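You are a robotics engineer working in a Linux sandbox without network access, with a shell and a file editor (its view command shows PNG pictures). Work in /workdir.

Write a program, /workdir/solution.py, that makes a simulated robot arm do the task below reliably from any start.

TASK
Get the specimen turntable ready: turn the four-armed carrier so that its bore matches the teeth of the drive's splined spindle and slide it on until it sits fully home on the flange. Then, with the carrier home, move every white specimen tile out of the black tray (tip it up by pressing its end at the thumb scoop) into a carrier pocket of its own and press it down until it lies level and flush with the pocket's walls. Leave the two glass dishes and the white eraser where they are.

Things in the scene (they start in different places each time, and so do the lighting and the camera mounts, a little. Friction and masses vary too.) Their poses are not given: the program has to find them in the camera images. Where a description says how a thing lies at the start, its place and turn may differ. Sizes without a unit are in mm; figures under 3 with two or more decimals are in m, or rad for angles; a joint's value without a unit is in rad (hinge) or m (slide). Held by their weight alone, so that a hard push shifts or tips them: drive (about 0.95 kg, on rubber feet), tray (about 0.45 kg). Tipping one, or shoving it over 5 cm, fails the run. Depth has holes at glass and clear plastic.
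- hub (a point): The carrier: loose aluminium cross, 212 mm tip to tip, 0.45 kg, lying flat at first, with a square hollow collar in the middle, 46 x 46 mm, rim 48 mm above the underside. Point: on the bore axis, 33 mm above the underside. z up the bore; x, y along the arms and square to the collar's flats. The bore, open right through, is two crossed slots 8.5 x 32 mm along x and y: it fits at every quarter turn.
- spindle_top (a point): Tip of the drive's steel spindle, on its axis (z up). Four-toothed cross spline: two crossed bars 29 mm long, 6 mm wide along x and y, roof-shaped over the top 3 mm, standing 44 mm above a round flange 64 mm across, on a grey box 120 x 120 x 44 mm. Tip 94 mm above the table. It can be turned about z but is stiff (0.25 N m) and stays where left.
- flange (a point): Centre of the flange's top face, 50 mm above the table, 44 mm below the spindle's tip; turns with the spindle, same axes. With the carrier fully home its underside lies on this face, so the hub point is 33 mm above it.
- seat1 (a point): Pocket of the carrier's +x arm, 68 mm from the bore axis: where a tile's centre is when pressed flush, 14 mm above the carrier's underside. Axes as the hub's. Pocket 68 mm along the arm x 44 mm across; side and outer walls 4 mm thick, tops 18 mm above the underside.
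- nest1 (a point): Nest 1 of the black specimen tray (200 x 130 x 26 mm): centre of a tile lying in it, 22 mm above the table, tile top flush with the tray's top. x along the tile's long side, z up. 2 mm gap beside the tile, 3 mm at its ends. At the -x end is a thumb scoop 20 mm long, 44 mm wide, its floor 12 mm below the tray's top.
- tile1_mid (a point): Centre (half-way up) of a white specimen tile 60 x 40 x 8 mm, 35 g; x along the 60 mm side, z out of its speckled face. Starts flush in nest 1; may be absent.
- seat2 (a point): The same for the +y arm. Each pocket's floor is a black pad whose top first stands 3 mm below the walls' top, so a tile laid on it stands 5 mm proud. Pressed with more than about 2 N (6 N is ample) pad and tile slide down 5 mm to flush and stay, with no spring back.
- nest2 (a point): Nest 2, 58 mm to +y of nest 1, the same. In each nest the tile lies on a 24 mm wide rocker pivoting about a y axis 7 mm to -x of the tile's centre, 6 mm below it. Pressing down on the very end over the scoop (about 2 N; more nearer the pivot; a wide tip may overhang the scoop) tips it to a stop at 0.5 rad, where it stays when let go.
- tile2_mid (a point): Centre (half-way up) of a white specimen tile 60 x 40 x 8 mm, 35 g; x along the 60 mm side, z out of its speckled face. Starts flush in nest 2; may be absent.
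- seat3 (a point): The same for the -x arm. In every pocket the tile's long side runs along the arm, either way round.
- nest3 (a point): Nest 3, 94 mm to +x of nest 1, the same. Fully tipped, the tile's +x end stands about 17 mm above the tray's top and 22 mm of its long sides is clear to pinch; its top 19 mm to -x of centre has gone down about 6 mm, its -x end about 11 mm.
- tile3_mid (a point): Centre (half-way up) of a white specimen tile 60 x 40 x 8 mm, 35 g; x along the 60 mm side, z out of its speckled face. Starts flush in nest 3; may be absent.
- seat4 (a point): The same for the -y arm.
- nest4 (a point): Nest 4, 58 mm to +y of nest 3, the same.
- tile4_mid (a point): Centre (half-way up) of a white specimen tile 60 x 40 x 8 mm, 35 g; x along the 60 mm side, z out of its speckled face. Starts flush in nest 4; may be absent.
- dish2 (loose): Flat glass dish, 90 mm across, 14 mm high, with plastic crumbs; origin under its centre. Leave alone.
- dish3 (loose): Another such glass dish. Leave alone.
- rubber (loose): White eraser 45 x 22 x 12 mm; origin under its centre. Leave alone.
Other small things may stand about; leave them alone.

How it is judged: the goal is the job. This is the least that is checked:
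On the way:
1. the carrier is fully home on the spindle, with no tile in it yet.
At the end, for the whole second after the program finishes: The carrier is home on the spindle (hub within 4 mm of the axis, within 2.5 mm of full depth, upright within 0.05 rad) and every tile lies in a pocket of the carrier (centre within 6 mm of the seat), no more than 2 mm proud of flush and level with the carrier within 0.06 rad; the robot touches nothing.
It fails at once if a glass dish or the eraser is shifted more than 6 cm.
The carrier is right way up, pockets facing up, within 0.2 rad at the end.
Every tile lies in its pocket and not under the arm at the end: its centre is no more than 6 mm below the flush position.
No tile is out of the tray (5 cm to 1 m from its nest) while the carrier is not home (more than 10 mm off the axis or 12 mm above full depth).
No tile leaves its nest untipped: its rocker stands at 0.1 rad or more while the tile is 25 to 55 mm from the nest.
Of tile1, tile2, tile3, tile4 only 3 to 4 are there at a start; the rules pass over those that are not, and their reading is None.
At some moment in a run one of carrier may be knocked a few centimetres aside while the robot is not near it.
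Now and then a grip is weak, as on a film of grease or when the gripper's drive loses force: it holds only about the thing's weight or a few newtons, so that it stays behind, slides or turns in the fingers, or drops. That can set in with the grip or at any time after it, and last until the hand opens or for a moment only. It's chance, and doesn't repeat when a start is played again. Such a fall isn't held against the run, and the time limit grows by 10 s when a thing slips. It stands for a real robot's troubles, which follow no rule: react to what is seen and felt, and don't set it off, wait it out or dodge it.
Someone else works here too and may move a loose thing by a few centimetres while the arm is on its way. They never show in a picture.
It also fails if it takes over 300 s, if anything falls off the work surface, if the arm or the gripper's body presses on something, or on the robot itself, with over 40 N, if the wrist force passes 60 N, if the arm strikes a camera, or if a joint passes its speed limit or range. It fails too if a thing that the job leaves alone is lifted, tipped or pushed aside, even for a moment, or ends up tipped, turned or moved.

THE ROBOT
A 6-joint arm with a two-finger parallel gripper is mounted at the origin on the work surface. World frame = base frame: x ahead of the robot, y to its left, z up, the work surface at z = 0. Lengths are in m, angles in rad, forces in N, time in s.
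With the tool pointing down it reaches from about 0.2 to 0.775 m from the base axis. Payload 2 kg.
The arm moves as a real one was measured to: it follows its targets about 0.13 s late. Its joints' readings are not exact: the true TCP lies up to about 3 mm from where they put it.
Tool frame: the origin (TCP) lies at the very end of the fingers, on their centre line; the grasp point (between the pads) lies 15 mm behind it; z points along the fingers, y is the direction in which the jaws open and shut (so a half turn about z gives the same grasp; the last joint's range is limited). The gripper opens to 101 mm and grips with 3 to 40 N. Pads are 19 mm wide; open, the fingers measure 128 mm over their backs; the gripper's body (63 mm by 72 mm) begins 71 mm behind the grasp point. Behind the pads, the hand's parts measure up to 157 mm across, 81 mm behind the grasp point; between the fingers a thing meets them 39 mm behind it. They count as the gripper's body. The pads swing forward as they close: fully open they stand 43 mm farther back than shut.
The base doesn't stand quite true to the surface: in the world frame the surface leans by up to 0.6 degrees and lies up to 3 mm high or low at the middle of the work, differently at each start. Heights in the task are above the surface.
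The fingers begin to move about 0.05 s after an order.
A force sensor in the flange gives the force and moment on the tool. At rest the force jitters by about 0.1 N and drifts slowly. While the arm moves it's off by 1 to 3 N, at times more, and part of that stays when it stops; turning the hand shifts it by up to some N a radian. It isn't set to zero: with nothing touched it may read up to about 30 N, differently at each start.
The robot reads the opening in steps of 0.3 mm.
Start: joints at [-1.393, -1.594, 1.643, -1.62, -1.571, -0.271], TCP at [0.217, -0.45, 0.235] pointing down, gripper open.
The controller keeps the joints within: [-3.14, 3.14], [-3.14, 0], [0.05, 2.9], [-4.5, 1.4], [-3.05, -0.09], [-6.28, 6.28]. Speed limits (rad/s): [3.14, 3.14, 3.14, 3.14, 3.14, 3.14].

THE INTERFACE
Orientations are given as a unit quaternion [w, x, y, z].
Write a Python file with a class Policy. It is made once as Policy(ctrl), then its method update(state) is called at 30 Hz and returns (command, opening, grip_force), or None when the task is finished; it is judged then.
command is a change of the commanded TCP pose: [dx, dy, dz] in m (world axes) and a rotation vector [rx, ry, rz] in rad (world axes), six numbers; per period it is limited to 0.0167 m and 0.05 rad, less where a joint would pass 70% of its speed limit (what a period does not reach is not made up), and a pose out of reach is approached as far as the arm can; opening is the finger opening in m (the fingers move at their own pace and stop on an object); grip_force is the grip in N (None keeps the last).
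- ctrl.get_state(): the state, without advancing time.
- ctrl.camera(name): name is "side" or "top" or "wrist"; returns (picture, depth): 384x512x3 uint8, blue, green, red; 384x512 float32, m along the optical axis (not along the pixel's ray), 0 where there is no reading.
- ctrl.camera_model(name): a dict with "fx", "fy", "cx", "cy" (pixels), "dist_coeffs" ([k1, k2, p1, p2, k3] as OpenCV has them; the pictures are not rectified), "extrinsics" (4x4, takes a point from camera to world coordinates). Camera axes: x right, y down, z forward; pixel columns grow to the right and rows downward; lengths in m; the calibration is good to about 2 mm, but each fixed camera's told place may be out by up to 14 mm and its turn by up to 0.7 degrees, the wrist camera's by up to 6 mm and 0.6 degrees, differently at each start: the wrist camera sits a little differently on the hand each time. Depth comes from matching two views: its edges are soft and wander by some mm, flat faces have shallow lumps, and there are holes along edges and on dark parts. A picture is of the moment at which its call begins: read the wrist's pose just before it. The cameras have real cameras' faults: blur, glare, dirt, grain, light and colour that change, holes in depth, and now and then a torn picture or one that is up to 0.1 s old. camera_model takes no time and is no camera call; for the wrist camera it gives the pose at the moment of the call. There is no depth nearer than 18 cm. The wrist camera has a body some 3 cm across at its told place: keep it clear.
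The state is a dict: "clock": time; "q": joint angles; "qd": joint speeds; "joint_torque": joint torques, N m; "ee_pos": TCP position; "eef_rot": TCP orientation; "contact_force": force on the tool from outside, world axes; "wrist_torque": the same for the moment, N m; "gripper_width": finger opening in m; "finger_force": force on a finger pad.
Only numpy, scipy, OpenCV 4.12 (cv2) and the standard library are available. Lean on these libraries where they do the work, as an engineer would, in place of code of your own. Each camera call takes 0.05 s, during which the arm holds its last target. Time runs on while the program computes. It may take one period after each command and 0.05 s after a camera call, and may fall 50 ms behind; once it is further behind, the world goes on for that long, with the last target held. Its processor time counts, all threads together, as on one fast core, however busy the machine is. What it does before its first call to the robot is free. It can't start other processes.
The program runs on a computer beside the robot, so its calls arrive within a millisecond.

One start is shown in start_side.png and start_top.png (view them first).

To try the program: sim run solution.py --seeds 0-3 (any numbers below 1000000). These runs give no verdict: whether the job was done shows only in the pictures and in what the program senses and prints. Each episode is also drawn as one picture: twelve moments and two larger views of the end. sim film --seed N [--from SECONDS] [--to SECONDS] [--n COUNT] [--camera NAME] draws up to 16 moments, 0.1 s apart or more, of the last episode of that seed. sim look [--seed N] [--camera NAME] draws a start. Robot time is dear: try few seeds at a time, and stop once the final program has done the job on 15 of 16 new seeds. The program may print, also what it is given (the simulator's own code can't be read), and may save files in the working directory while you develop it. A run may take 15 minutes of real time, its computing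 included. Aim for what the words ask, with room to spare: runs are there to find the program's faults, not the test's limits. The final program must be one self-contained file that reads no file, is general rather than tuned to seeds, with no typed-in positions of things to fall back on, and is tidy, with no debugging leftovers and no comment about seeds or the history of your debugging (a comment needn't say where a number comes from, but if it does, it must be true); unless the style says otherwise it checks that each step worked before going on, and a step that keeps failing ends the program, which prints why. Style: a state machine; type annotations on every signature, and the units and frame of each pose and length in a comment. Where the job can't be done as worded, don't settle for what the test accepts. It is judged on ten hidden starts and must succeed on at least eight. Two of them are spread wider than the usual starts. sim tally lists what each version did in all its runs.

View /workdir/start_side.png

View /workdir/start_top.png

```bash
cd /workdir; ls -la; sim --help; sim run --help; sim look --help; sim film --help; nproc; python3 -V
```

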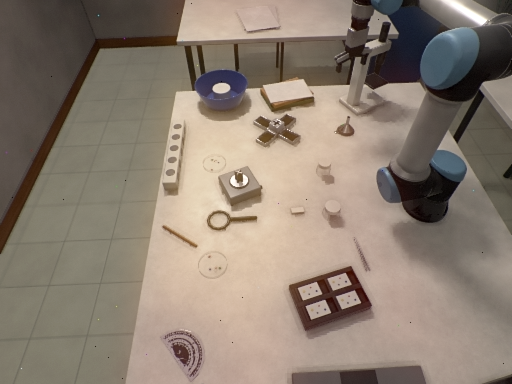

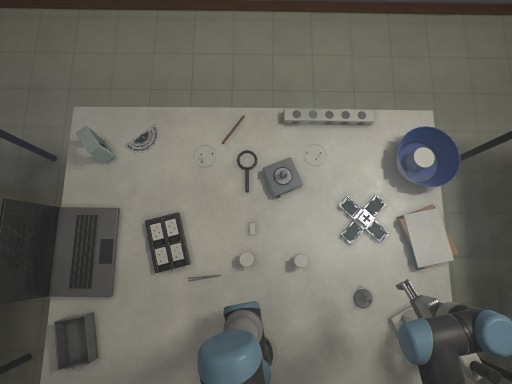

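```text
total 472
drwxr-xr-x  3 agent agent   4096 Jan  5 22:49 .
drwxr-xr-x 23 root  root    4096 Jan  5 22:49 ..
drwxr-xr-x  2 agent agent   4096 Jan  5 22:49 pics
-rw-r--r--  1 agent agent 247620 Jan  1  1970 start_side.png
-rw-r--r--  1 agent agent 219176 Jan  1  1970 start_top.png
usage: sim [-h] {run,look,film,tally} ...

positional arguments:
  {run,look,film,tally}

options:
  -h, --help            show this help message and exit
usage: sim run [-h] [--seeds SEEDS] [--film] program

positional arguments:
  program

options:
  -h, --help     show this help message and exit
  --seeds SEEDS
  --film
usage: sim look [-h] [--seed SEED] [--camera CAMERA]

options:
  -h, --help       show this help message and exit
  --seed SEED
  --camera CAMERA
usage: sim film [-h] [--seed SEED] [--from START] [--to STOP] [--n N]
                [--camera CAMERA]

options:
  -h, --help       show this help message and exit
  --seed SEED
  --from START
  --to STOP
  --n N
  --camera CAMERA
4
Python 3.13.15
```

```bash
cd /workdir; for s in 1 2 3 4 5 6; do sim look --seed $s --camera top; done; sim look --seed 1 --camera wrist; sim look --seed 1; ls -la pics; sim tally; python3 -c "import cv2,scipy,numpy;print(cv2.__version__,scipy.__version__,numpy.__version__)"; pip list 2>/dev/null
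```

```text
picture: /workdir/pics/look_1.png
picture: /workdir/pics/look_2.png
picture: /workdir/pics/look_3.png
picture: /workdir/pics/look_4.png
picture: /workdir/pics/look_5.png
picture: /workdir/pics/look_6.png
picture: /workdir/pics/look_7.png
picture: /workdir/pics/look_8.png
total 1916
drwxr-xr-x 2 agent agent   4096 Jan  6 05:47 .
drwxr-xr-x 3 agent agent   4096 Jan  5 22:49 ..
-rw-r--r-- 1 agent agent 225528 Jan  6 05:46 look_1.png
-rw-r--r-- 1 agent agent 305840 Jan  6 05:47 look_2.png
-rw-r--r-- 1 agent agent 241068 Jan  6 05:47 look_3.png
-rw-r--r-- 1 agent agent 226922 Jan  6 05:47 look_4.png
-rw-r--r-- 1 agent agent 222730 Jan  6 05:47 look_5.png
-rw-r--r-- 1 agent agent 332068 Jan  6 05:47 look_6.png
-rw-r--r-- 1 agent agent 156740 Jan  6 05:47 look_7.png
-rw-r--r-- 1 agent agent 223289 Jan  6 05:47 look_8.png
no runs yet
4.12.0 1.16.1 2.3.5
```

```bash
cd /workdir; python3 -c "
import cv2,numpy as np
I=[cv2.imread(f'pics/look_{i}.png') for i in range(1,9)]
print([i.shape for i in I])
I.append(I[0]*0)
cv2.imwrite('m.png',np.vstack([np.hstack(I[k:k+3]) for k in (0,3,6)]))"
```

View /workdir/m.png

```text
[(384, 512, 3), (384, 512, 3), (384, 512, 3), (384, 512, 3), (384, 512, 3), (384, 512, 3), (384, 512, 3), (384, 512, 3)]
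```

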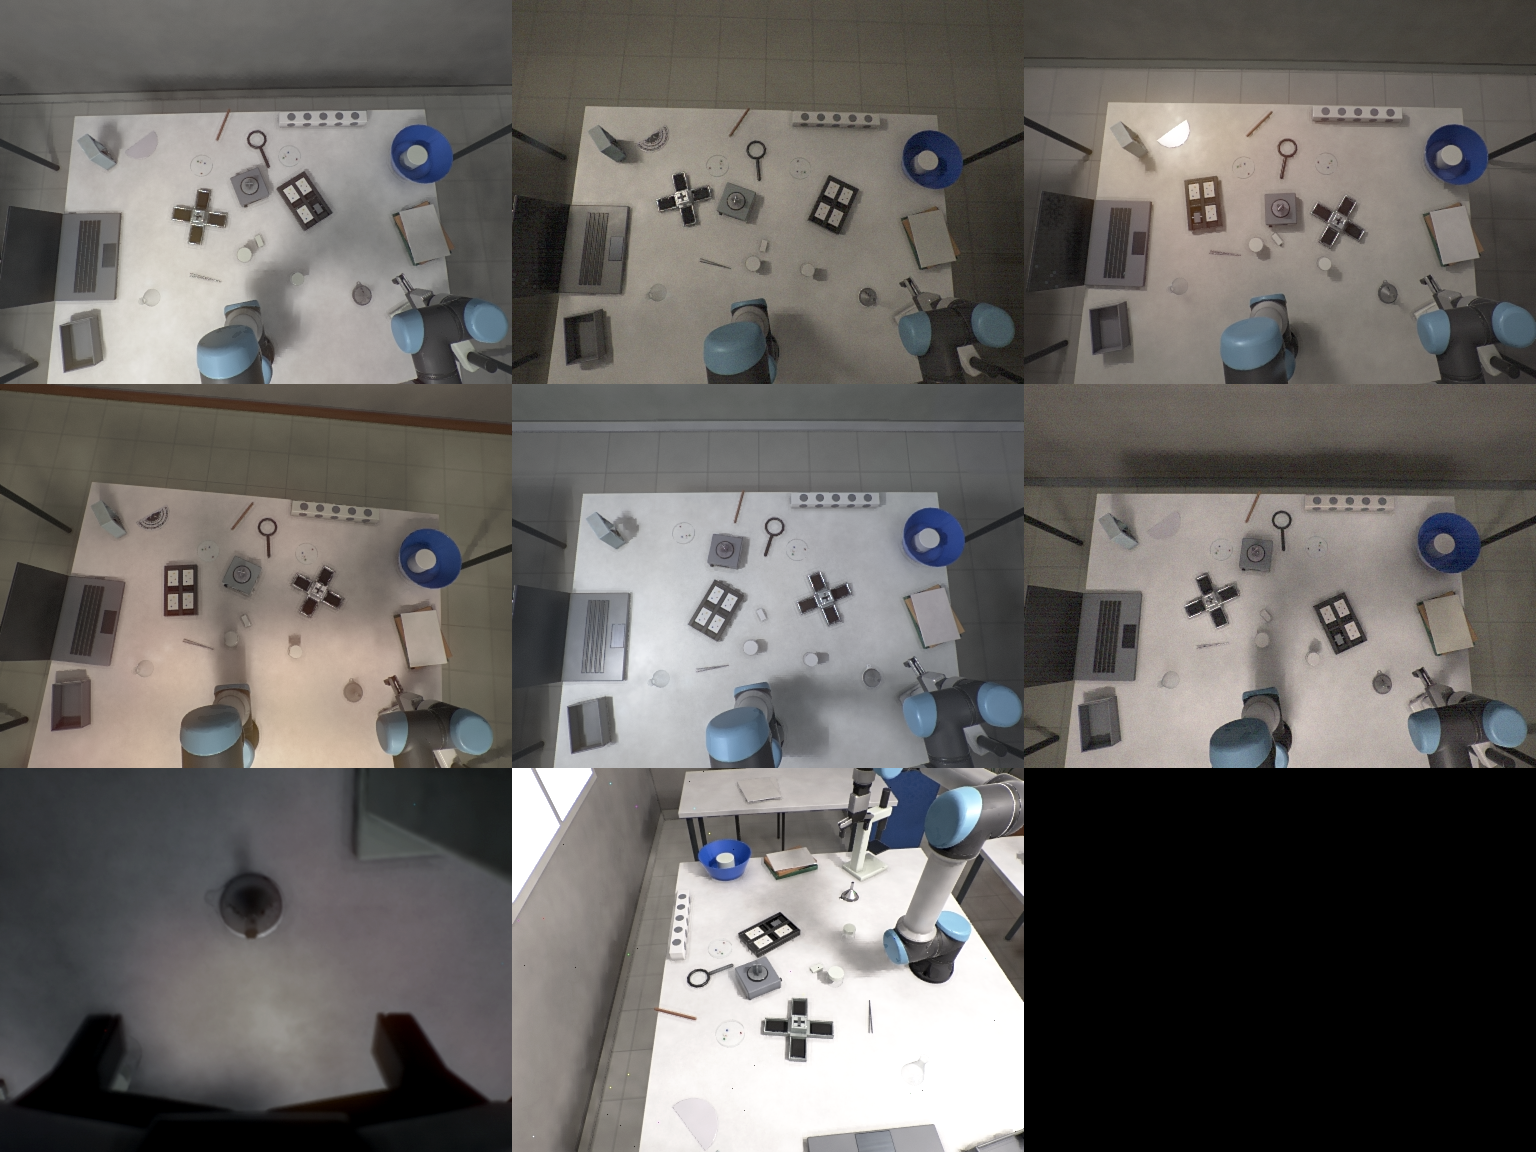

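```bash
cd /workdir; mkdir -p d; cat > p0.py <<'E'
import numpy as np, pickle, time
class Policy:
    def __init__(s,c): s.c=c
    def update(s,st):
        o={'st':st}
        for n in ('top','side','wrist'):
            m=s.c.camera_model(n); o[n]=(m,[s.c.camera(n) for _ in range(3)])
        pickle.dump(o,open('d/s_%d.pkl'%(time.time()*1000),'wb'))
        np.set_printoptions(precision=4,suppress=True)
        print(st); print([o[n][0] for n in ('top','side','wrist')])
        return None
E
sim run p0.py --seeds 0; ls d
```

```text
seed 0: ran (1.75 s)
  peaks (forces smoothed over 0.04 s; joint_speed as a share of its limit): {'wrist_N': 0.02, 'joint_speed': 0.0}
  printed:
    {'clock': 0.0, 'q': array([-1.3933, -1.5939,  1.6434, -1.6203, -1.5708, -0.2713]), 'qd': array([ 0.0017, -0.0012, -0.0039, -0.0012, -0.0037, -0.0002]), 'joint_torque': array([ -0.0559, -21.1869, -22.5092,  -2.4601,  -0.019 ,   0.0221]), 'ee_pos': array([ 0.2169, -0.4505,  0.235 ]), 'eef_rot': array([-0.    ,  0.8467, -0.532 , -0.    ]), 'contact_force': array([  5.6035,  10.5681, -17.6887]), 'wrist_torque': array([ 0.3339, -0.0259,  0.0908]), 'finger_force': 0.0, 'gripper_width': 0.100763}
    [{'fx': 314.25600000000003, 'fy': 313.77600000000007, 'cx': 257.38800000000003, 'cy': 194.5, 'dist_coeffs': array([-0.0536,  0.0599,  0.0004,  0.0013, -0.0205]), 'extrinsics': array([[-0.013 , -0.9824,  0.1864,  0.3612],
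           [-0.9999,  0.0136,  0.002 , -0.0362],
           [-0.0045, -0.1863, -0.9825,  1.2101],
           [ 0.    ,  0.    ,  0.    ,  1.    ]])}, {'fx': 347.904, 'fy': 347.456, 'cx': 258.196, 'cy': 191.476, 'dist_coeffs': array([-0.0541,  0.0611, -0.001 , -0.0001, -0.0206]), 'extrinsics': array([[-0.9986,  0.0241, -0.0478,  0.6232],
           [ 0.0492,  0.7636, -0.6438,  0.7039],
           [ 0.0209, -0.6453, -0.7637,  0.9483],
           [ 0.    ,  0.    ,  0.    ,  1.    ]])}, {'fx': 388.0, 'fy': 388.0, 'cx': 248.3, 'cy': 175.1, 'dist_coeffs': array([ 0.16, -0.22,  0.  ,  0.  ,  0.  ]), 'extrinsics': array([[-0.901 , -0.3922, -0.1855,  0.2625],
           [-0.4339,  0.8151,  0.3839, -0.5382],
           [ 0.0006,  0.4264, -0.9046,  0.4083],
           [ 0.    ,  0.    ,  0.    ,  1.    ]])}]
1 run
s_1799216253473.pkl
```

```bash
cd /workdir; cat > v0.py <<'E'
import pickle,glob,cv2,numpy as np
o=pickle.load(open(sorted(glob.glob('d/s_*'))[0],'rb'))
rows=[]
for n in ('top','side','wrist'):
    m,fr=o[n]
    K=np.array([[m['fx'],0,m['cx']],[0,m['fy'],m['cy']],[0,0,1]])
    uv=np.stack(np.meshgrid(np.arange(512.),np.arange(384.)),-1).reshape(-1,1,2)
    r=cv2.undistortPoints(uv,K,m['dist_coeffs']).reshape(384,512,2)
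    r=np.dstack([r,np.ones((384,512))])
    im,d=fr[0]
    T=m['extrinsics'];P=(r*d[...,None])@T[:3,:3].T+T[:3,3]
    z=cv2.applyColorMap(np.clip((P[...,2]+.03)/.13*255,0,255).astype('uint8'),cv2.COLORMAP_TURBO);z[d==0]=0
    rows.append(np.hstack([im,z]))
cv2.imwrite('m.png',cv2.resize(np.vstack(rows),None,fx=1.5,fy=1.5))
E
python3 v0.py
```

View /workdir/m.png

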